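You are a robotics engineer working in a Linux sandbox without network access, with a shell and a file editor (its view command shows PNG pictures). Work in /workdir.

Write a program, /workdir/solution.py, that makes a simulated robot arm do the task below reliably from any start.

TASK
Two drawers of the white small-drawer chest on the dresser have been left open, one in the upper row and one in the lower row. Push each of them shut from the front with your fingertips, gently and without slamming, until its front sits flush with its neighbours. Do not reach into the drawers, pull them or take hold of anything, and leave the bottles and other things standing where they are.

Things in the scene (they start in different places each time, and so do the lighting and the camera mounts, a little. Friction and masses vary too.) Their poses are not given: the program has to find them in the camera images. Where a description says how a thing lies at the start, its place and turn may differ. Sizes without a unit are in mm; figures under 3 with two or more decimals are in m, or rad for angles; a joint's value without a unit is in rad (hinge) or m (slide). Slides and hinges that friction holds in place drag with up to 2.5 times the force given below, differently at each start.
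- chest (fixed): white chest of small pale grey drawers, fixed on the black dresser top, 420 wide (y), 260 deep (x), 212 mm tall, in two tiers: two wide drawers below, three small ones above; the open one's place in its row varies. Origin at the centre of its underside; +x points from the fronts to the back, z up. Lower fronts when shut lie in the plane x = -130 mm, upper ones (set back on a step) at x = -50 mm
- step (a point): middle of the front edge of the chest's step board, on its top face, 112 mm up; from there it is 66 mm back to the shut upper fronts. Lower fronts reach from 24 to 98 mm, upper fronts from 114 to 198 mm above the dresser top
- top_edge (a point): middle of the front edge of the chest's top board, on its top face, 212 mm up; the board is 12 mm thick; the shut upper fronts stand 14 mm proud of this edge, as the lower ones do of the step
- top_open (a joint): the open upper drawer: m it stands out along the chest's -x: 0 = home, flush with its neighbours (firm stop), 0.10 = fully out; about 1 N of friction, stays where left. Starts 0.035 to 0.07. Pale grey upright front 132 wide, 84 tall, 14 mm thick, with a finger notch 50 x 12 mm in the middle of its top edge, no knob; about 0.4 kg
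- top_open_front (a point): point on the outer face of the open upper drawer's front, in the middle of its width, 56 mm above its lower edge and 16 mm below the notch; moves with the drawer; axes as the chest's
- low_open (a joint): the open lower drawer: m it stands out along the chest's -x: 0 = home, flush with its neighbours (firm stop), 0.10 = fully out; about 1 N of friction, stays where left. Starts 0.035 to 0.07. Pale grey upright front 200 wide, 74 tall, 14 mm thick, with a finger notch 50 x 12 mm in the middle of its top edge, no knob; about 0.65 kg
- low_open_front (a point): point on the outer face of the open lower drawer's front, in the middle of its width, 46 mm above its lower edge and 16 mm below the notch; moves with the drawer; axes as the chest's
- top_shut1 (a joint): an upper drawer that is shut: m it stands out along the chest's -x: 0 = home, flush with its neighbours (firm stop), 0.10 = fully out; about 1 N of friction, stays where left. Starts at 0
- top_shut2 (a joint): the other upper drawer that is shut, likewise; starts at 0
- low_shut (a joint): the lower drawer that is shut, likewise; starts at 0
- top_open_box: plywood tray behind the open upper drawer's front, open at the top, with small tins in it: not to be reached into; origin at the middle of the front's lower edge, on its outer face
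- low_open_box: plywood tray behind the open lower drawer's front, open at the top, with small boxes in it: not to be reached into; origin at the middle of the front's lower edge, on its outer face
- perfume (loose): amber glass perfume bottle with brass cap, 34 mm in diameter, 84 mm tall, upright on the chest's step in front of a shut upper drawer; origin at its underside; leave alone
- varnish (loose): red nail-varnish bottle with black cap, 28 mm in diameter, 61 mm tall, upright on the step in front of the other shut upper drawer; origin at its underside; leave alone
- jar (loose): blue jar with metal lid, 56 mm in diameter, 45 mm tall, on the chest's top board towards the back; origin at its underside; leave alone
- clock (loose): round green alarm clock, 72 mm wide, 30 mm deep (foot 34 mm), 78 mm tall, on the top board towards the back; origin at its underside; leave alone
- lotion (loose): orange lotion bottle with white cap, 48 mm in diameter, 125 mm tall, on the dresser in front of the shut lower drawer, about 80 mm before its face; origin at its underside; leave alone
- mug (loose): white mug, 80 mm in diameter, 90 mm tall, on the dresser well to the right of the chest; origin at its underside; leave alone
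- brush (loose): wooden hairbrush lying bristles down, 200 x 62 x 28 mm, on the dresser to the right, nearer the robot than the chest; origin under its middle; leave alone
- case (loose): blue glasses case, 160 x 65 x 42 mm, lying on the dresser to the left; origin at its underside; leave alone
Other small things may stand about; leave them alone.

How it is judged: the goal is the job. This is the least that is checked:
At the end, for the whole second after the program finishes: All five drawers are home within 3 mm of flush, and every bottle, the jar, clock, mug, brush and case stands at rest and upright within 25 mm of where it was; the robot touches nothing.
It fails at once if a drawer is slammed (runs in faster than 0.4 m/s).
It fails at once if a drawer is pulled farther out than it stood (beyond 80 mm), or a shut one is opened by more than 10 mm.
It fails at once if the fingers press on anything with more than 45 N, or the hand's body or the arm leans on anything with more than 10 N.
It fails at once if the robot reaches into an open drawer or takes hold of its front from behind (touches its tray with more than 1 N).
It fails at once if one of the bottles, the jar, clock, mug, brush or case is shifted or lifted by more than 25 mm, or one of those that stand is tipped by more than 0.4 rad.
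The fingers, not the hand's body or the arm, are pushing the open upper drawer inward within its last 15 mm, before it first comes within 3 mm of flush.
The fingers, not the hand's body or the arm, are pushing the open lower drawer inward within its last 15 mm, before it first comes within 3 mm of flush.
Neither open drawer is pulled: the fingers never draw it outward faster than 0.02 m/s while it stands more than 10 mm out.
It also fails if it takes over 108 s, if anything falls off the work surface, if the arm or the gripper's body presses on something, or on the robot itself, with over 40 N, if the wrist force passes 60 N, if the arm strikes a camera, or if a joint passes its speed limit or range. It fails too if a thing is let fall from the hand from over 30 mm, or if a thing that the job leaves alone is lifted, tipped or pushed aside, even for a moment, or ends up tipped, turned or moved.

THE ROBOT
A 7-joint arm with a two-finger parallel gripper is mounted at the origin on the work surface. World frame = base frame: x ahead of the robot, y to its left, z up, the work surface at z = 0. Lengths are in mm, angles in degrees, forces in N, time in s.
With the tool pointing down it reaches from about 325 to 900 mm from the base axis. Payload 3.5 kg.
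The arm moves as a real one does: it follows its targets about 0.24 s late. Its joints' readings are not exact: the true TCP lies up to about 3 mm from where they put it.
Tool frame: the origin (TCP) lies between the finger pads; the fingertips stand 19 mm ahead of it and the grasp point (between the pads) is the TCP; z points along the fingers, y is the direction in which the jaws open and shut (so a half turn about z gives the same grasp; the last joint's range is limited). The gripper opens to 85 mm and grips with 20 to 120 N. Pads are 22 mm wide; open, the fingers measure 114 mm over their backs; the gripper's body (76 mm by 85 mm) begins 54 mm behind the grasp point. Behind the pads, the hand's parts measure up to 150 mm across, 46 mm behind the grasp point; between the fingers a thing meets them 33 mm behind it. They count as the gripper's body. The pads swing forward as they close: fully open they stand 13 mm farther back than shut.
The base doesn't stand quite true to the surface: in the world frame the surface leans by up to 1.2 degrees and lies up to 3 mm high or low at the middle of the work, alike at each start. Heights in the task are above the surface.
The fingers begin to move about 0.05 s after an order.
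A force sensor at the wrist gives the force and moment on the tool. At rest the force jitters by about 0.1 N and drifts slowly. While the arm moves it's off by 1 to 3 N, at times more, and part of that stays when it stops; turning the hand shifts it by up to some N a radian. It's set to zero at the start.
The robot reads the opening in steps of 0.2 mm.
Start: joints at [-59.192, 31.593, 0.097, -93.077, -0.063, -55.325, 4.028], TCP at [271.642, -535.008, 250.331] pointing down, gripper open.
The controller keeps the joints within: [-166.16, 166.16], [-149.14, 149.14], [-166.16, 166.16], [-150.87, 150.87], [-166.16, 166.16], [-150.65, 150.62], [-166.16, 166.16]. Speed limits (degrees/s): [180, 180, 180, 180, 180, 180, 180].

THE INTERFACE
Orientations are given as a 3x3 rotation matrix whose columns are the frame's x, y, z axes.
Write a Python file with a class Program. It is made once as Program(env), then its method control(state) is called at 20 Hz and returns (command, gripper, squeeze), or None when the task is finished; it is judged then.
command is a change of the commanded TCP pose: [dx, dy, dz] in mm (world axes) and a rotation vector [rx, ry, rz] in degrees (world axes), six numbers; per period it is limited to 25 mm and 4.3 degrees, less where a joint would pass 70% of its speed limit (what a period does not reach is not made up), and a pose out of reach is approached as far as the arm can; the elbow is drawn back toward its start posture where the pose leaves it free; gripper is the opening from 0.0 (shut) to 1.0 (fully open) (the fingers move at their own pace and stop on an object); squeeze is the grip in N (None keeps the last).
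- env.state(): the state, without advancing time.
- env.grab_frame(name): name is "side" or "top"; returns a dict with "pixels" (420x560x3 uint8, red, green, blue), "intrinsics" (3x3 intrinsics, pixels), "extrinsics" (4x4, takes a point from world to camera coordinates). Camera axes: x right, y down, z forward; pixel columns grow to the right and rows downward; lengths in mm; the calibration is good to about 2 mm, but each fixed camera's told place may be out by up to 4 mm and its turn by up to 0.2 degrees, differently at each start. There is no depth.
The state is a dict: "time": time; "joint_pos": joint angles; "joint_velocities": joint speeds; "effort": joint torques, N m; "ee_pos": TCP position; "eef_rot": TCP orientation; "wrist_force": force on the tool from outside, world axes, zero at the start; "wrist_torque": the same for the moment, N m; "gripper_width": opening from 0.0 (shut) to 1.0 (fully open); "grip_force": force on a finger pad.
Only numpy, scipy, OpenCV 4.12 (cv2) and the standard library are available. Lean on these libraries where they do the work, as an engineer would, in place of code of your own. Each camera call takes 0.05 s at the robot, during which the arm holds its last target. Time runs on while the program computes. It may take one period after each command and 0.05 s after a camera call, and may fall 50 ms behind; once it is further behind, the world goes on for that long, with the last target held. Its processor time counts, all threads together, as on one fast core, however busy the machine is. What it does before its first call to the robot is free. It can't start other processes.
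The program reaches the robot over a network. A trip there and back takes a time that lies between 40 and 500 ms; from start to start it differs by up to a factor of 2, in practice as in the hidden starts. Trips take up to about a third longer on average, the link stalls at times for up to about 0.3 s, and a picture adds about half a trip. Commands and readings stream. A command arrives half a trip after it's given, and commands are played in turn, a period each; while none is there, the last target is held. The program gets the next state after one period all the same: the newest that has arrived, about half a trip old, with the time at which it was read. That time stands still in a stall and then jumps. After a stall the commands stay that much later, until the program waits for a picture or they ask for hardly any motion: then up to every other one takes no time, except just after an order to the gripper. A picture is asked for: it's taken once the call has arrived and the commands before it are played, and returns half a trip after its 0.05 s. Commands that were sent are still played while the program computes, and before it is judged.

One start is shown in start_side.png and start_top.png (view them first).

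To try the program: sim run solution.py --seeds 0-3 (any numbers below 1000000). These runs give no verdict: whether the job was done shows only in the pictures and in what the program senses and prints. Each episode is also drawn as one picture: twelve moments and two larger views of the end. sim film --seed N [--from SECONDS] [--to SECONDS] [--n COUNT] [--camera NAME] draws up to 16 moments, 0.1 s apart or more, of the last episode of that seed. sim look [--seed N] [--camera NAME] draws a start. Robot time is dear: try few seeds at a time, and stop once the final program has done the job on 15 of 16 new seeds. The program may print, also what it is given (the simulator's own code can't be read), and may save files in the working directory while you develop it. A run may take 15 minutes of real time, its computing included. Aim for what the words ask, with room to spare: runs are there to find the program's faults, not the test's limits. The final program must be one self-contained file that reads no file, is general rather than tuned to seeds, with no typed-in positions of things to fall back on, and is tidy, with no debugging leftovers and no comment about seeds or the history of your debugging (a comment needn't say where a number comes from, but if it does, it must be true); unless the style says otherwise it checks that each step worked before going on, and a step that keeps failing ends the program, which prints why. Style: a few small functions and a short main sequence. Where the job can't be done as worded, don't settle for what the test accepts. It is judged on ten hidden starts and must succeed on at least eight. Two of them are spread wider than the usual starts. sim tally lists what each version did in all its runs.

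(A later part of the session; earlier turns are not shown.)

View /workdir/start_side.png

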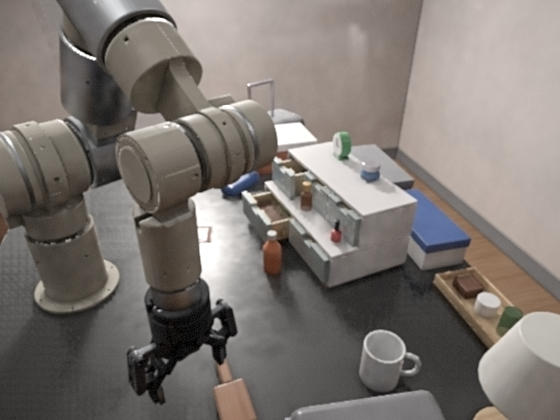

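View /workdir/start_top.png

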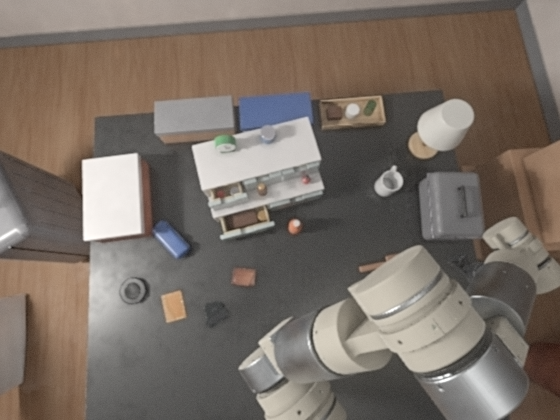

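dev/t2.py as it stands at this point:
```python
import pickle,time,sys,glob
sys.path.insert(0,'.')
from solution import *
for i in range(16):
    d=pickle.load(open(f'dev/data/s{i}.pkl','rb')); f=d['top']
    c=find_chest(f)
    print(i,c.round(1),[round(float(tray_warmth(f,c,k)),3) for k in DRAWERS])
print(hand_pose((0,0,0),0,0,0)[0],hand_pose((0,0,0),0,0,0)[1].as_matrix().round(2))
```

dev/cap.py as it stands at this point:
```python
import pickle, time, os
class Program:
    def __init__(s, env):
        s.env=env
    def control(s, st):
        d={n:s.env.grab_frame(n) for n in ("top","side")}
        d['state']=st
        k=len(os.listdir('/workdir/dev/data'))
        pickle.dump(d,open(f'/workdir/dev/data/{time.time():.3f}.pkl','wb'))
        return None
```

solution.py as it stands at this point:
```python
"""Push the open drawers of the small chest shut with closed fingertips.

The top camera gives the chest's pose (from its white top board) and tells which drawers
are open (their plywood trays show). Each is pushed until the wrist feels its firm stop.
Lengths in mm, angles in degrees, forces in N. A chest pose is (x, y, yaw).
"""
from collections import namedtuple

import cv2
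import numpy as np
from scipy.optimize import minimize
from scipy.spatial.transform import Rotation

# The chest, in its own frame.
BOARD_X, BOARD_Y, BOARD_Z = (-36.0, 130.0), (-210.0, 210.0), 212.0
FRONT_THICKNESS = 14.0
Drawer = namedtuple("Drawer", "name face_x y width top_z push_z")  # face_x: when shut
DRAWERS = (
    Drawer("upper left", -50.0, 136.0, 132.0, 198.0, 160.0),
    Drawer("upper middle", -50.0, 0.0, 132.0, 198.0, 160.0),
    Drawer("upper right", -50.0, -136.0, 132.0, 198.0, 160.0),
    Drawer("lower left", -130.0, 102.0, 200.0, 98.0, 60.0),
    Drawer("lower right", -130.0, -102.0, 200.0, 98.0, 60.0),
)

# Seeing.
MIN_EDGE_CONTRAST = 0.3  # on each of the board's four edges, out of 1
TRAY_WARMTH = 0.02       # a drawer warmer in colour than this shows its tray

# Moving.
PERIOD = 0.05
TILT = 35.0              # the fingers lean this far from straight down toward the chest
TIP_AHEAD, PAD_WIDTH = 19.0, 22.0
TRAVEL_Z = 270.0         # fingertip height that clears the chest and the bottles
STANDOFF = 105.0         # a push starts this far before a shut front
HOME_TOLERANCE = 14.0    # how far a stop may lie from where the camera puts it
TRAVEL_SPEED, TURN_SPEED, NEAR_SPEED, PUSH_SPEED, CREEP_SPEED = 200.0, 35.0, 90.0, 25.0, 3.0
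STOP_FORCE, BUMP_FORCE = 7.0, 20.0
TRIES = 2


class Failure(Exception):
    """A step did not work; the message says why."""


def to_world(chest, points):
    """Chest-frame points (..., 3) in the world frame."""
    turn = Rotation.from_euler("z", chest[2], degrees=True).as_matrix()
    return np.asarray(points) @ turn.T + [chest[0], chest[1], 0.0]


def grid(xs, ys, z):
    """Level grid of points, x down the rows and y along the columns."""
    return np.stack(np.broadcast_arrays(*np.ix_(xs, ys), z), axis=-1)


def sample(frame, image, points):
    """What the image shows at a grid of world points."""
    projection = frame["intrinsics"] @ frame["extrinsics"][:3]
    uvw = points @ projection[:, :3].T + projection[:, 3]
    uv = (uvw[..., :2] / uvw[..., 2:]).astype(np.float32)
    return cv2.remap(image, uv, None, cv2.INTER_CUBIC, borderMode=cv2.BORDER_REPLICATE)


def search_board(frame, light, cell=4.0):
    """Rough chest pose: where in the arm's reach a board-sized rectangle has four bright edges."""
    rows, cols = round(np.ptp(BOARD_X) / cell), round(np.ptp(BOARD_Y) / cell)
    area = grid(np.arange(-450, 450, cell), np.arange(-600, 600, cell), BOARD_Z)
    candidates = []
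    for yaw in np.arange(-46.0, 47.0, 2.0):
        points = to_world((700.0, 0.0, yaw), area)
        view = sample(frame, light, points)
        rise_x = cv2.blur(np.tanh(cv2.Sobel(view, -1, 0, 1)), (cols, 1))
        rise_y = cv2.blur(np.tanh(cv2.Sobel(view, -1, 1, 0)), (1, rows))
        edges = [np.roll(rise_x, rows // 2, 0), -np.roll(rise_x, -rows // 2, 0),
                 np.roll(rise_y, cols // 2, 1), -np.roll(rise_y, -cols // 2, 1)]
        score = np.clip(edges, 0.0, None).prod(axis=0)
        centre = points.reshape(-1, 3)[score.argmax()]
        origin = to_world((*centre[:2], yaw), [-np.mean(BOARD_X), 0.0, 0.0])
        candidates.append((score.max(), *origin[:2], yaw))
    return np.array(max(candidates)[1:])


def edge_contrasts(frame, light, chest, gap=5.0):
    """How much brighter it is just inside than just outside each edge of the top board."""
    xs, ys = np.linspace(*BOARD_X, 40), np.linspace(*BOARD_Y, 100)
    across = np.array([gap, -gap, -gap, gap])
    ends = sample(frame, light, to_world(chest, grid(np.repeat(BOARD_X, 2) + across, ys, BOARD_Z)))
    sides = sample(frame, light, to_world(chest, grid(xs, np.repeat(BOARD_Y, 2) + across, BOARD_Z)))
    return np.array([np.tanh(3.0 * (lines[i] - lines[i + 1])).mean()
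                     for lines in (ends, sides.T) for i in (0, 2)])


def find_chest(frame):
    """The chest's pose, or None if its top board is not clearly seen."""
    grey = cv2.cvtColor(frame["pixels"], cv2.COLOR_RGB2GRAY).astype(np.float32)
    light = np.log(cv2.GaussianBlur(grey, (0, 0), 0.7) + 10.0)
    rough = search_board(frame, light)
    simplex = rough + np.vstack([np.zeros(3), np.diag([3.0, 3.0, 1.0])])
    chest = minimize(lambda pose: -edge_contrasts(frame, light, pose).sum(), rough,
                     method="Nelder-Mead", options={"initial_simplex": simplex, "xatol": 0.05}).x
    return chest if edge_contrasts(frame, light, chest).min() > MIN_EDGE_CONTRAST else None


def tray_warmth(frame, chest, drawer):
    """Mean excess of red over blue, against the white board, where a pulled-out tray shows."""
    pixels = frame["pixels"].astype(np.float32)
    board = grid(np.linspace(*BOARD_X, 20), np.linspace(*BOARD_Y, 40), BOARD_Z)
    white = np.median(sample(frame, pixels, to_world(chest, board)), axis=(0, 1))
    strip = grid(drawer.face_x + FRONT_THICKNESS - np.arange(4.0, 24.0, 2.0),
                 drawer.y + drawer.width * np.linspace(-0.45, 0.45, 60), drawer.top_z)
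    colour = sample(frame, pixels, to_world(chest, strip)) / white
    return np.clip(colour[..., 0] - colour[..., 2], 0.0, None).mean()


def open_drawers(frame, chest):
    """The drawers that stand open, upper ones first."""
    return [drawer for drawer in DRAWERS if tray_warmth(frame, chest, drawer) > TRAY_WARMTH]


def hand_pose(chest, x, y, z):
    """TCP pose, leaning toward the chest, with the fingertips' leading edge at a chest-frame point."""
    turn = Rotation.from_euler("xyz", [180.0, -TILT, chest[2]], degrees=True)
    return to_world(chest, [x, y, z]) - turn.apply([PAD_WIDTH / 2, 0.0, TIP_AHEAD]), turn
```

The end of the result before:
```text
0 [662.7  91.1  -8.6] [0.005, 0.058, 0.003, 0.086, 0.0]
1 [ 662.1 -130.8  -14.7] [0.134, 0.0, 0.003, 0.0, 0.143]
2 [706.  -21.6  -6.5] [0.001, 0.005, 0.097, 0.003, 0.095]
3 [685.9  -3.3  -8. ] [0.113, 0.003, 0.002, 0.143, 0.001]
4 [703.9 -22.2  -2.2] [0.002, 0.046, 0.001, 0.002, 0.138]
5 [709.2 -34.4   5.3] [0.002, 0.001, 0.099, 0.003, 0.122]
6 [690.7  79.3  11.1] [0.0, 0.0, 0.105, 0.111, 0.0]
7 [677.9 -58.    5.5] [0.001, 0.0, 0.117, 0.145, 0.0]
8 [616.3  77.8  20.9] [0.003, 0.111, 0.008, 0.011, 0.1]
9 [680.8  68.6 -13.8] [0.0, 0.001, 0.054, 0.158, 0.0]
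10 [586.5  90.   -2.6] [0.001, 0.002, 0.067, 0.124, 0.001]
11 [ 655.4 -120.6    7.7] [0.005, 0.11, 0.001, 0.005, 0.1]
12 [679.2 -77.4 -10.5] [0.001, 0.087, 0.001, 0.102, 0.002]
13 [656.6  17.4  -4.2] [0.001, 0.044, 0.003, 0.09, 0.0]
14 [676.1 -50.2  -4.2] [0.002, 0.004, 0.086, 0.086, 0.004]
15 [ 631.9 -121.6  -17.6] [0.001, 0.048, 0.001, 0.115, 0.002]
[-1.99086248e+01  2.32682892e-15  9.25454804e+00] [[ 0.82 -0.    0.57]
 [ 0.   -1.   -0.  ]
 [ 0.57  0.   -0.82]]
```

```bash
cd /workdir; python3 - <<'E'
s=open('solution.py').read()
a=s.index('def tray_warmth'); b=s.index('def open_drawers')
s=s[:a]+'''def tray_warmth(frame, chest, drawer):
    """Excess of red over blue, against the white board, where both walls of an open tray show."""
    pixels = frame["pixels"].astype(np.float32)
    board = grid(np.linspace(*BOARD_X, 20), np.linspace(*BOARD_Y, 40), BOARD_Z)
    white = np.median(sample(frame, pixels, to_world(chest, board)), axis=(0, 1))
    xs = drawer.face_x + FRONT_THICKNESS - np.arange(4.0, 24.0, 2.0)
    walls = []
    for side in (1, -1):
        ys = drawer.y + side * (drawer.width / 2 - np.arange(0.0, 30.0, 2.0))
        colour = sample(frame, pixels, to_world(chest, grid(xs, ys, drawer.top_z))) / white
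        walls.append((colour[..., 0] - colour[..., 2]).mean(axis=0).max())
    return min(walls)


'''+s[b:]
s=s.replace("TRAY_WARMTH = 0.02 ","TRAY_WARMTH = 0.07 ")
s+='''

class Program:
    """Runs main() as a generator: each yield is one period's command."""

    def __init__(self, env):
        self.env = env
        self.state = env.state()
        self.start = self.measured()
        self.position, self.turn = self.start  # the commanded pose
        self.steps = self.main()

    def control(self, state):
        self.state = state
        try:
            return next(self.steps), 0.0, 40.0
        except StopIteration:
            return None

    def measured(self):
        return np.array(self.state["ee_pos"]), Rotation.from_matrix(self.state["eef_rot"])

    def force(self):
        return np.array(self.state["wrist_force"])

    def command(self, position, turn):
        """The change that takes the commanded pose to the given one."""
        change = np.r_[position - self.position, (turn * self.turn.inv()).as_rotvec(degrees=True)]
        self.position, self.turn = position, turn
        return change

    def hold(self, seconds):
        """Keep still until readings that much newer have arrived."""
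        until = self.state["time"] + seconds
        while self.state["time"] < until:
            yield np.zeros(6)

    def glide(self, position, turn, speed):
        """Command a straight move that starts and ends softly."""
        origin, attitude = self.position, self.turn
        swing = (turn * attitude.inv()).as_rotvec()
        seconds = max(np.linalg.norm(position - origin) / speed,
                      np.degrees(np.linalg.norm(swing)) / TURN_SPEED, 0.4)
        for phase in np.linspace(0.0, np.pi, int(seconds / PERIOD) + 2)[1:]:
            share = (1.0 - np.cos(phase)) / 2
            yield self.command(origin + share * (position - origin),
                               Rotation.from_rotvec(share * swing) * attitude)

    def push(self, chest, drawer):
        inward = to_world((0.0, 0.0, chest[2]), [1.0, 0.0, 0.0])
        home, turn = hand_pose(chest, drawer.face_x, drawer.y, drawer.push_z)
        rest = self.force()
        while True:
            load = (rest - self.force()) @ inward
            to_go = (home - self.position) @ inward
            if load > STOP_FORCE or to_go < -HOME_TOLERANCE:
                break
            speed = np.clip(CREEP_SPEED + 2.0 * (to_go - HOME_TOLERANCE), CREEP_SPEED, PUSH_SPEED)
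            yield self.command(self.position + inward * speed * PERIOD, turn)
        yield from self.hold(1.0)
        print(drawer.name, self.state["time"], (rest - self.force()) @ inward, (self.measured()[0]-home) @ inward, (self.position-home) @ inward)

    def main(self):
        frame = self.env.grab_frame("top")
        chest = find_chest(frame)
        for drawer in open_drawers(frame, chest):
            x = drawer.face_x - STANDOFF
            above = hand_pose(chest, x, drawer.y, TRAVEL_Z)
            before = hand_pose(chest, x, drawer.y, drawer.push_z)
            for pose, speed in ((above, TRAVEL_SPEED), (before, NEAR_SPEED)):
                yield from self.glide(*pose, speed)
                yield from self.hold(1.2)
                print(self.state["time"], (self.measured()[0]-self.position).round(1), (self.measured()[1]*self.turn.inv()).as_rotvec(degrees=True).round(1), self.state["joint_pos"].round(), self.force().round(1))
            yield from self.push(chest, drawer)
            yield from self.glide(*before, NEAR_SPEED)
            yield from self.glide(*above, NEAR_SPEED)
        yield from self.glide(*self.start, TRAVEL_SPEED)
        yield from self.hold(1.2)
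        frame = self.env.grab_frame("top")
        print([round(float(tray_warmth(frame, chest, k)),3) for k in DRAWERS])
'''
open('solution.py','w').write(s)
E
python3 dev/t2.py
cat > dev/mk.sh <<'E'
# solution.py plus a logging wrapper
cat /workdir/solution.py > /workdir/dev/logged.py
cat >> /workdir/dev/logged.py <<'F'

import pickle, time
_P = Program
class _Env:
    def __init__(s, env): s.env, s.frames = env, []
    def state(s): return s.env.state()
    def grab_frame(s, n):
        f = s.env.grab_frame(n); s.frames.append(f); return f
class Program(_P):
    def __init__(s, env):
        s.log = []; s.raw = env
        super().__init__(_Env(env))
    def control(s, st):
        r = super().control(st)
        s.log.append((st, s.position.copy()))
        if r is None:
            name = f'{time.time():.3f}'
            pickle.dump(dict(log=s.log, frames=s.env.frames, side=s.raw.grab_frame('side')), open(f'/workdir/dev/logs/{name}.pkl', 'wb'))
            print('log', name)
        return r
F
E
mkdir -p dev/logs; sh dev/mk.sh; sim run dev/logged.py --seeds 0
```

```text
0 [662.7  91.1  -8.6] [-0.002, 0.092, -0.0, 0.086, -0.001]
1 [ 662.1 -130.8  -14.7] [0.125, -0.027, -0.022, -0.017, 0.117]
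2 [706.  -21.6  -6.5] [-0.013, -0.011, 0.12, -0.008, 0.09]
3 [685.9  -3.3  -8. ] [0.122, -0.017, -0.017, 0.127, -0.013]
4 [703.9 -22.2  -2.2] [-0.013, 0.102, -0.013, -0.015, 0.121]
5 [709.2 -34.4   5.3] [-0.025, -0.027, 0.109, -0.013, 0.1]
6 [690.7  79.3  11.1] [-0.037, -0.036, 0.123, 0.1, -0.021]
7 [677.9 -58.    5.5] [-0.035, -0.031, 0.149, 0.108, -0.024]
8 [616.3  77.8  20.9] [-0.007, 0.109, -0.007, -0.003, 0.093]
9 [680.8  68.6 -13.8] [-0.035, -0.034, 0.124, 0.147, -0.019]
10 [586.5  90.   -2.6] [-0.01, -0.015, 0.112, 0.117, -0.004]
11 [ 655.4 -120.6    7.7] [-0.012, 0.114, -0.006, 0.003, 0.088]
12 [679.2 -77.4 -10.5] [-0.015, 0.105, -0.016, 0.114, -0.006]
13 [656.6  17.4  -4.2] [-0.011, 0.078, -0.004, 0.109, -0.005]
14 [676.1 -50.2  -4.2] [-0.008, -0.005, 0.096, 0.086, 0.0]
15 [ 631.9 -121.6  -17.6] [-0.012, 0.086, -0.011, 0.11, -0.007]
[-1.99086248e+01  2.32682892e-15  9.25454804e+00] [[ 0.82 -0.    0.57]
 [ 0.   -1.   -0.  ]
 [ 0.57  0.   -0.82]]
seed 0: ran (43.83 s, 0.14 s of it while the program computed)
  peaks (forces smoothed over 0.04 s; joint_speed as a share of its limit): {'wrist_N': 23.55, 'joint_speed': 0.66}
  printed:
    5.0083 [ 0.4 -3.1  2. ] [-0.1 -0.3 -0.1] [  51.   30.  -41. -123.   -6.   -3.   40.] [-2.6 -1.1 -2.3]
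    7.4583 [ 0.4 -3.1  2.1] [-0.1 -0.3 -0.1] [  42.   40.  -29. -128.   12.   14.   26.] [-2.7 -0.6 -2. ]
    upper left 17.7083 18.093622324708107 0.21103285548958556 1.1322626358516
    22.6583 [5.4 5.7 1.1] [ 0.1 -0.2 -0.1] [ -23.    2.    4. -148.  -22.    6.   18.] [-2.6 -0.8 -1.9]
    26.2083 [10.6  2.9  3.6] [ 0.1 -0.1 -0.2] [   8.   79.  -45. -151.  -29.   86.   38.] [-2.5 -1.  -1.4]
    lower right 34.2583 14.72830087256553 1.0119675753355342 -5.467737364143088
    [-0.03, -0.029, 0.073, -0.027, -0.029]
    log 1799221555.502
seed 0 drawn, picture: /workdir/pics/film_17_0.png
1 run
```

View /workdir/pics/film_17_0.png

```bash
cd /workdir; python3 -c "
import pickle,glob,numpy as np
np.set_printoptions(suppress=True,linewidth=200,precision=1)
d=pickle.load(open(sorted(glob.glob('dev/logs/*'))[-1],'rb'))
for s,p in d['log'][::8]: print(round(s['time'],2),p,s['ee_pos'],s['joint_pos'].round(),s['wrist_force'])
"; python3 -c "import matplotlib; print('mpl')"
```

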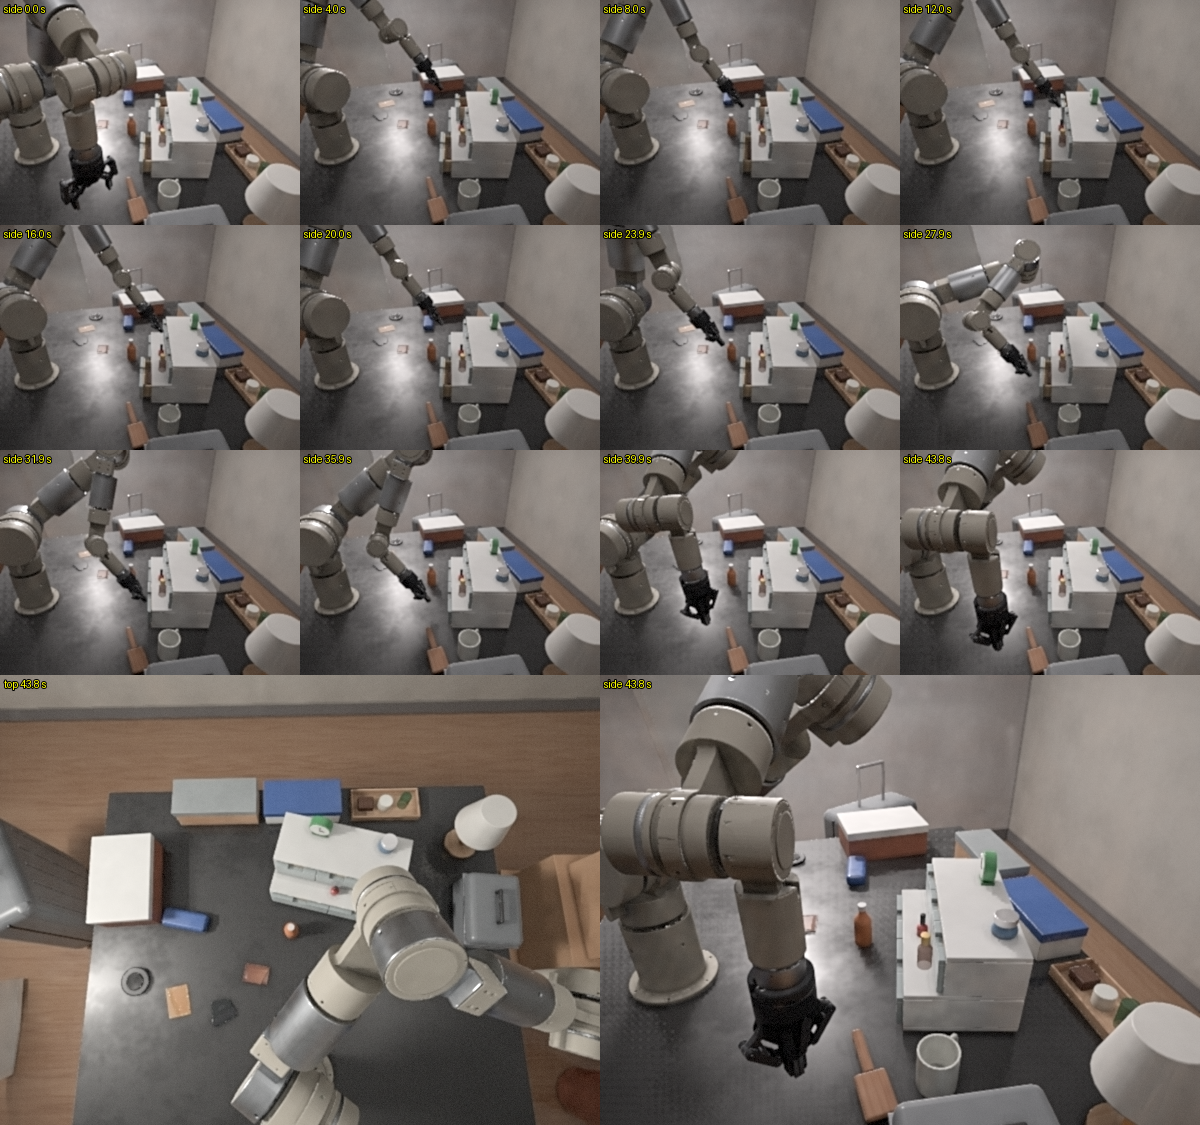

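```text
0.0 [ 271.4 -531.6  248.4] [ 271.3 -532.   248.4] [-59.  32.   0. -93.   0. -55.   4.] [0. 0. 0.]
0.96 [ 283.6 -504.3  249.8] [ 271.3 -532.   248.4] [-59.  32.   0. -93.   0. -55.   4.] [-0.1 -0.2  0.2]
1.35 [ 313.3 -437.2  253.4] [ 274.9 -526.4  250.1] [-59.  31.   0. -94.   0. -54.   4.] [-0.7  0.3 -1.3]
1.76 [ 356.2 -340.6  258.6] [ 295.9 -481.5  253.7] [ -55.   27.   -0. -101.    1.  -49.    3.] [-0.8  0.7 -1.6]
2.16 [ 405.6 -229.3  264.6] [ 332.2 -401.4  258.9] [ -47.   20.   -0. -111.    3.  -40.    3.] [-2.   0.2 -1.4]
2.56 [ 454.1 -120.1  270.4] [ 378.7 -297.8  265.1] [ -33.   14.   -1. -122.    2.  -29.    8.] [-1.5 -0.1  0.2]
2.96 [494.3 -29.6 275.3] [ 427.4 -187.8  271.4] [ -11.   11.   -6. -129.   -7.  -18.   24.] [-2.4 -0.  -0.1]
3.36 [519.9  28.2 278.4] [471.5 -84.6 274.6] [  21.   17.  -24. -130.  -18.   -9.   43.] [-2.2 -2.3 -2.3]
3.76 [527.4  45.1 279.3] [505.9  -5.4 278.5] [  42.   25.  -36. -127.  -16.   -4.   47.] [-1.5 -0.8 -0.8]
4.16 [527.4  45.1 279.3] [524.3  35.8 281.1] [  50.   29.  -40. -125.  -12.   -2.   46.] [-2.1 -2.1 -2.3]
4.56 [527.4  45.1 279.3] [527.7  41.5 281.5] [  51.   30.  -40. -124.   -8.   -2.   43.] [-2.3 -0.7 -2.3]
4.95 [527.4  45.1 279.3] [527.8  42.  281.3] [  51.   30.  -41. -123.   -6.   -2.   41.] [-2.6 -0.9 -2.2]
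5.36 [527.4  45.1 253.7] [527.8  42.1 281.2] [  52.   30.  -41. -123.   -4.   -3.   39.] [-2.7 -1.  -2. ]
5.76 [527.4  45.1 200.8] [528.5  42.5 275. ] [  51.   31.  -40. -123.   -2.   -2.   37.] [-2.3 -1.5 -1.2]
6.16 [527.4  45.1 169.7] [528.3  42.6 232.8] [  48.   35.  -37. -126.    2.    5.   35.] [-3.3 -0.7 -1.2]
6.56 [527.4  45.1 169.3] [528.1  42.3 185.2] [  44.   40.  -32. -128.    6.   12.   32.] [-4.3 -2.3 -2.5]
6.96 [527.4  45.1 169.3] [527.8  42.1 172. ] [  42.   41.  -30. -128.    9.   14.   29.] [-3.  -0.8 -1.8]
7.36 [527.4  45.1 169.3] [527.8  42.1 171.4] [  42.   41.  -29. -128.   11.   14.   27.] [-2.5 -0.7 -2.1]
7.75 [535.9  42.9 169.3] [527.8  42.  171.2] [  41.   40.  -29. -128.   13.   14.   25.] [-2.5 -0.6 -2.2]
8.16 [545.6  40.4 169.3] [531.1  41.2 171.2] [  41.   40.  -28. -127.   14.   13.   23.] [-2.9 -0.8 -1.9]
8.56 [555.2  37.8 169.3] [540.3  38.7 171.2] [  39.   40.  -27. -126.   15.   12.   22.] [-2.5 -1.  -1.9]
8.96 [564.9  35.3 169.3] [550.   36.3 171.5] [  38.   40.  -27. -125.   15.   12.   21.] [-2.9 -1.6 -2. ]
9.35 [574.6  32.7 169.3] [559.4  33.8 171.2] [  37.   40.  -26. -124.   15.   11.   20.] [-2.  -0.8 -2. ]
9.76 [584.3  30.2 169.3] [569.3  31.2 171.2] [  36.   40.  -26. -122.   15.   10.   19.] [-2.2 -1.3 -2. ]
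10.16 [593.9  27.7 169.3] [579.   28.7 171.2] [  35.   40.  -26. -121.   15.    9.   18.] [-2.6  0.1 -2.3]
10.55 [603.6  25.1 169.3] [587.9  26.2 171. ] [  34.   41.  -25. -120.   15.    9.   17.] [-5.3  0.4  0.6]
10.96 [611.1  23.2 169.3] [598.1  23.6 171.1] [  32.   41.  -25. -119.   15.    8.   17.] [-4.8  0.3 -0.7]
11.36 [614.4  22.3 169.3] [607.5  21.1 171.1] [  32.   41.  -25. -118.   15.    7.   16.] [-6.  -0.3 -0.7]
11.76 [615.9  21.9 169.3] [612.9  19.7 171.2] [  31.   41.  -24. -117.   15.    7.   16.] [-5.3 -0.6 -0.3]
12.16 [617.   21.6 169.3] [615.4  19.  171.2] [  31.   41.  -24. -116.   15.    7.   16.] [-5.2 -0.7 -1.1]
12.56 [618.2  21.3 169.3] [616.7  18.7 171.2] [  31.   41.  -24. -116.   15.    6.   15.] [-5.5 -0.6 -0.9]
12.96 [619.4  21.  169.3] [617.9  18.4 171.2] [  30.   42.  -24. -116.   15.    6.   15.] [-5.3 -1.2 -0.6]
13.36 [620.5  20.7 169.3] [619.   18.1 171.2] [  30.   42.  -24. -116.   15.    6.   15.] [-5.6 -1.5 -0.8]
13.76 [621.7  20.4 169.3] [620.2  17.8 171.2] [  30.   42.  -24. -116.   15.    6.   15.] [-5.8 -1.7 -0.8]
14.16 [622.8  20.1 169.3] [621.4  17.5 171.2] [  30.   42.  -24. -116.   16.    6.   15.] [-6.  -1.4 -0.5]
14.56 [624.   19.8 169.3] [622.5  17.2 171.2] [  30.   42.  -24. -115.   16.    6.   15.] [-6.  -2.1 -0.3]
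14.96 [625.2  19.5 169.3] [623.7  16.9 171.2] [  30.   42.  -24. -115.   16.    6.   15.] [-6.  -2.  -0.4]
15.36 [626.3  19.2 169.3] [624.9  16.6 171.2] [  30.   42.  -24. -115.   16.    6.   15.] [-5.9 -2.5 -0.3]
15.76 [627.5  18.9 169.3] [626.   16.3 171.2] [  30.   42.  -24. -115.   15.    6.   15.] [-5.4 -2.2 -0. ]
16.16 [628.6  18.6 169.3] [627.1  16.1 171.1] [  30.   42.  -24. -115.   15.    6.   15.] [-5.9 -1.7 -0.4]
16.56 [629.8  18.3 169.3] [628.2  15.8 171.1] [  29.   42.  -24. -115.   15.    5.   15.] [-7.1 -1.1  0.5]
16.96 [630.1  18.2 169.3] [628.4  15.8 171. ] [  29.   42.  -24. -115.   15.    5.   15.] [-14.4   1.8   7.4]
17.36 [630.1  18.2 169.3] [628.5  15.7 171. ] [  29.   42.  -24. -115.   15.    5.   15.] [-19.8   3.8  12.7]
17.76 [628.3  18.7 169.3] [628.5  15.7 171. ] [  29.   42.  -24. -115.   15.    5.   15.] [-20.1   4.   13.1]
18.16 [592.   28.2 169.3] [628.5  15.7 171. ] [  29.   42.  -24. -115.   15.    5.   15.] [-20.1   3.9  13.1]
18.56 [542.5  41.2 169.3] [617.   19.3 170.7] [  31.   41.  -24. -116.   16.    6.   15.] [-3.9 -0.9 -0.4]
18.96 [527.4  45.1 171. ] [570.2  31.8 171.4] [  35.   40.  -25. -122.   18.   10.   15.] [-2.1 -0.1 -2. ]
19.36 [527.4  45.1 207.3] [533.6  41.1 171.3] [  39.   39.  -26. -126.   21.   12.   16.] [-3.4 -1.6 -3.6]
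19.75 [527.4  45.1 259.3] [527.7  41.3 184.7] [  41.   38.  -28. -126.   21.   10.   16.] [-3.3 -1.1 -2. ]
20.16 [526.9  44.3 279.3] [527.9  42.1 232.6] [  47.   34.  -36. -123.   20.    2.   16.] [-2.4 -2.6 -1.6]
20.56 [490.6 -11.1 279.3] [527.8  42.3 273.6] [  52.   32.  -42. -120.   17.   -5.   18.] [-2.1 -0.7 -2. ]
20.96 [ 426.6 -108.6  279.3] [515.7  23.1 280.9] [  51.   30.  -42. -122.   15.   -4.   18.] [-1.7 -0.9 -1.8]
21.36 [ 390.2 -164.1  279.3] [463.4 -58.8 281. ] [  37.   20.  -36. -131.   10.    0.   11.] [-2.8 -0.4  0. ]
21.76 [ 389.7 -164.8  279.3] [ 409.  -137.1  279.3] [  -2.    6.  -11. -142.   -3.    3.    6.] [-2.2  0.3 -1. ]
22.16 [ 389.7 -164.8  279.3] [ 394.  -160.8  282.5] [ -23.    2.    4. -148.  -20.    6.   17.] [-2.9 -0.7 -2.1]
22.56 [ 389.7 -164.8  279.3] [ 395.4 -159.1  280.6] [ -23.    2.    5. -148.  -22.    6.   18.] [-2.4 -0.9 -1.9]
22.96 [ 389.7 -164.8  268. ] [ 395.2 -159.3  280.4] [ -23.    2.    4. -148.  -22.    6.   19.] [-2.6 -0.5 -2.1]
23.36 [ 389.7 -164.8  230.8] [ 395.5 -159.4  278.3] [ -21.    3.    3. -148.  -20.    6.   17.] [-2.3 -0.5 -1.8]
23.76 [ 389.7 -164.8  177.8] [ 397.3 -159.2  255.8] [ -17.    8.   -1. -148.  -13.   11.   10.] [-2.7 -0.  -1.2]
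24.16 [ 389.7 -164.8  123.8] [ 398.4 -159.9  210.8] [ -13.   18.   -6. -150.  -10.   23.    7.] [-2.7 -0.4 -1.1]
24.56 [ 389.7 -164.8   83.9] [ 398.4 -166.4  150.7] [   4.   47.  -34. -150.  -29.   54.   28.] [-2.7 -0.8 -0.3]
24.96 [ 389.7 -164.8   69.3] [ 401.4 -162.2  102.7] [   8.   71.  -46. -150.  -33.   78.   38.] [-2.6  0.1 -2.2]
25.36 [ 389.7 -164.8   69.3] [ 401.4 -161.5   77.1] [   8.   78.  -45. -151.  -30.   85.   39.] [-3.  -0.8 -1.8]
25.76 [ 389.7 -164.8   69.3] [ 400.7 -161.9   73.4] [   8.   79.  -45. -151.  -29.   86.   38.] [-2.5 -0.7 -1.2]
26.16 [ 389.7 -164.8   69.3] [ 400.3 -162.    72.9] [   8.   79.  -45. -151.  -29.   86.   38.] [-2.4 -1.1 -1.6]
26.56 [ 399.4 -167.4   69.3] [ 400.3 -162.    72.9] [   8.   79.  -45. -151.  -29.   86.   38.] [-2.5 -0.6 -1.5]
26.92 [ 409.1 -169.9   69.3] [ 403.2 -163.1   72.3] [   8.   79.  -45. -150.  -29.   85.   39.] [-2.6 -0.6 -2.2]
27.36 [ 418.7 -172.4   69.3] [ 412.6 -165.    72.9] [   9.   78.  -46. -149.  -30.   83.   41.] [-2.4 -0.7 -2.4]
27.76 [ 428.4 -175.    69.3] [ 418.9 -166.9   72.8] [   9.   78.  -46. -148.  -30.   82.   42.] [-2.8 -0.5 -1.7]
28.16 [ 438.1 -177.5   69.3] [ 428.4 -169.3   72.8] [  10.   77.  -47. -146.  -31.   80.   43.] [-2.2 -0.7 -2.3]
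28.56 [ 447.7 -180.    69.3] [ 438.1 -171.9   72.8] [  10.   77.  -47. -145.  -31.   79.   45.] [-2.7 -1.4 -2.3]
28.96 [ 457.4 -182.6   69.3] [ 447.8 -174.4   72.8] [  11.   77.  -48. -143.  -32.   77.   46.] [-2.5 -0.4 -1.4]
29.36 [ 467.1 -185.1   69.3] [ 457.2 -177.    72.6] [  11.   76.  -48. -142.  -32.   75.   47.] [-5.9  0.3 -0.5]
29.76 [ 474.  -186.9   69.3] [ 466.6 -179.4   72.7] [  11.   74.  -47. -140.  -32.   72.   47.] [-5.7  0.4 -1.6]
30.15 [ 476.9 -187.7   69.3] [ 476.5 -181.9   72.8] [  10.   71.  -45. -139.  -32.   68.   45.] [-5.7  0.2 -1.5]
30.56 [ 478.3 -188.1   69.3] [ 484.  -183.8   72.9] [   9.   67.  -40. -138.  -30.   62.   42.] [-4.9  1.  -1.5]
30.96 [ 479.5 -188.4   69.3] [ 487.2 -184.9   72.9] [   6.   63.  -36. -138.  -28.   58.   37.] [-4.9  2.  -0.4]
31.36 [ 480.6 -188.7   69.3] [ 489.1 -185.5   72.9] [   4.   59.  -31. -138.  -26.   54.   33.] [-4.5  2.1 -0.9]
31.76 [ 481.8 -189.    69.3] [ 489.8 -185.8   72.9] [   1.   56.  -27. -138.  -23.   51.   29.] [-4.8  2.2 -0.1]
32.16 [ 482.9 -189.3   69.3] [ 490.9 -186.1   72.9] [  -1.   54.  -23. -138.  -21.   48.   25.] [-4.8  1.5  0.6]
32.56 [ 484.1 -189.6   69.3] [ 492.1 -186.5   72.9] [  -3.   52.  -20. -138.  -18.   46.   22.] [-5.1  0.7  0.9]
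32.96 [ 485.3 -189.9   69.3] [ 493.2 -186.7   72.9] [  -5.   50.  -17. -138.  -16.   45.   19.] [-6.1 -0.2  1.4]
33.35 [ 486.  -190.1   69.3] [ 493.3 -186.8   72.8] [  -7.   49.  -15. -138.  -14.   43.   16.] [-10.    2.1   6.4]
33.76 [ 486.  -190.1   69.3] [ 493.4 -186.9   72.6] [  -8.   48.  -12. -139.  -13.   42.   13.] [-13.4   4.2   9.1]
34.16 [ 486.  -190.1   69.3] [ 493.5 -187.    72.6] [ -10.   47.  -10. -139.  -11.   41.   11.] [-15.9   5.6  12.5]
34.56 [ 465.6 -184.7   69.3] [ 493.5 -187.    72.6] [ -11.   46.   -8. -139.   -9.   40.    9.] [-15.8   5.8  12.2]
34.96 [ 415.7 -171.6   69.3] [ 493.5 -187.    72.7] [ -12.   46.   -7. -139.   -8.   40.    7.] [-14.8   4.9  11.2]
35.36 [ 389.7 -164.8   69.3] [ 478.  -182.4   73.5] [ -13.   46.   -6. -142.   -7.   42.    6.] [-2.2 -1.2 -0.7]
35.76 [ 389.7 -164.8   83.9] [ 431.7 -171.    73.3] [ -13.   48.   -6. -148.   -7.   51.    5.] [-1.1 -0.1 -2.9]
36.16 [ 389.7 -164.8  123.8] [ 399.6 -165.7   66.1] [   3.   68.  -33. -151.  -23.   74.   28.] [-3.3 -0.4 -2.6]
36.56 [ 389.7 -164.8  177.8] [ 400.9 -162.1   84.6] [   7.   73.  -43. -151.  -29.   80.   36.] [-1.7 -1.4 -2. ]
36.96 [ 389.7 -164.8  230.8] [ 399.7 -161.7  122. ] [   9.   68.  -49. -151.  -36.   76.   39.] [-2.1 -0.6 -2. ]
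37.36 [ 389.7 -164.8  268. ] [ 400.8 -160.7  176.9] [  12.   53.  -51. -149.  -42.   61.   41.] [-1.2 -0.7 -0.4]
37.76 [ 389.5 -165.4  279.2] [ 399.8 -160.1  229.7] [  17.   42.  -56. -146.  -51.   49.   49.] [-2.7 -1.4 -1.8]
38.16 [ 374.8 -211.   275.4] [ 398.8 -160.2  267.9] [  21.   36.  -61. -143.  -60.   43.   57.] [-3.3 -0.9 -1.4]
38.56 [ 342.3 -311.7  266.9] [ 399.5 -162.8  281. ] [  23.   34.  -63. -142.  -65.   40.   61.] [-2.5 -0.1 -1.9]
38.96 [ 305.1 -427.1  257.2] [ 387.1 -204.   278.8] [  14.   32.  -62. -138.  -77.   38.   70.] [-1.3  0.9 -1.3]
39.36 [ 278.1 -511.   250.1] [ 360.9 -299.2  272.1] [  -5.   35.  -61. -128. -101.   43.   91.] [-2.7  0.7 -0.3]
39.76 [ 271.3 -532.   248.4] [ 323.4 -413.9  260.8] [ -22.   44.  -63. -111. -118.   55.  112.] [-1.9 -2.2 -1. ]
40.16 [ 271.3 -532.   248.4] [ 292.2 -500.2  251.5] [ -33.   52.  -63.  -96. -126.   65.  127.] [-1.1 -0.3 -0.3]
40.56 [ 271.3 -532.   248.4] [ 282.3 -527.   250.6] [ -37.   54.  -62.  -91. -129.   68.  133.] [ 0.2  0.3 -0.1]
40.96 [ 271.3 -532.   248.4] [ 282.2 -528.8  251.9] [ -37.   53.  -61.  -90. -131.   67.  134.] [-0.2  0.4  0. ]
Traceback (most recent call last):
  File "<string>", line 1, in <module>
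    import matplotlib; print('mpl')
    ^^^^^^^^^^^^^^^^^
ModuleNotFoundError: No module named 'matplotlib'
```

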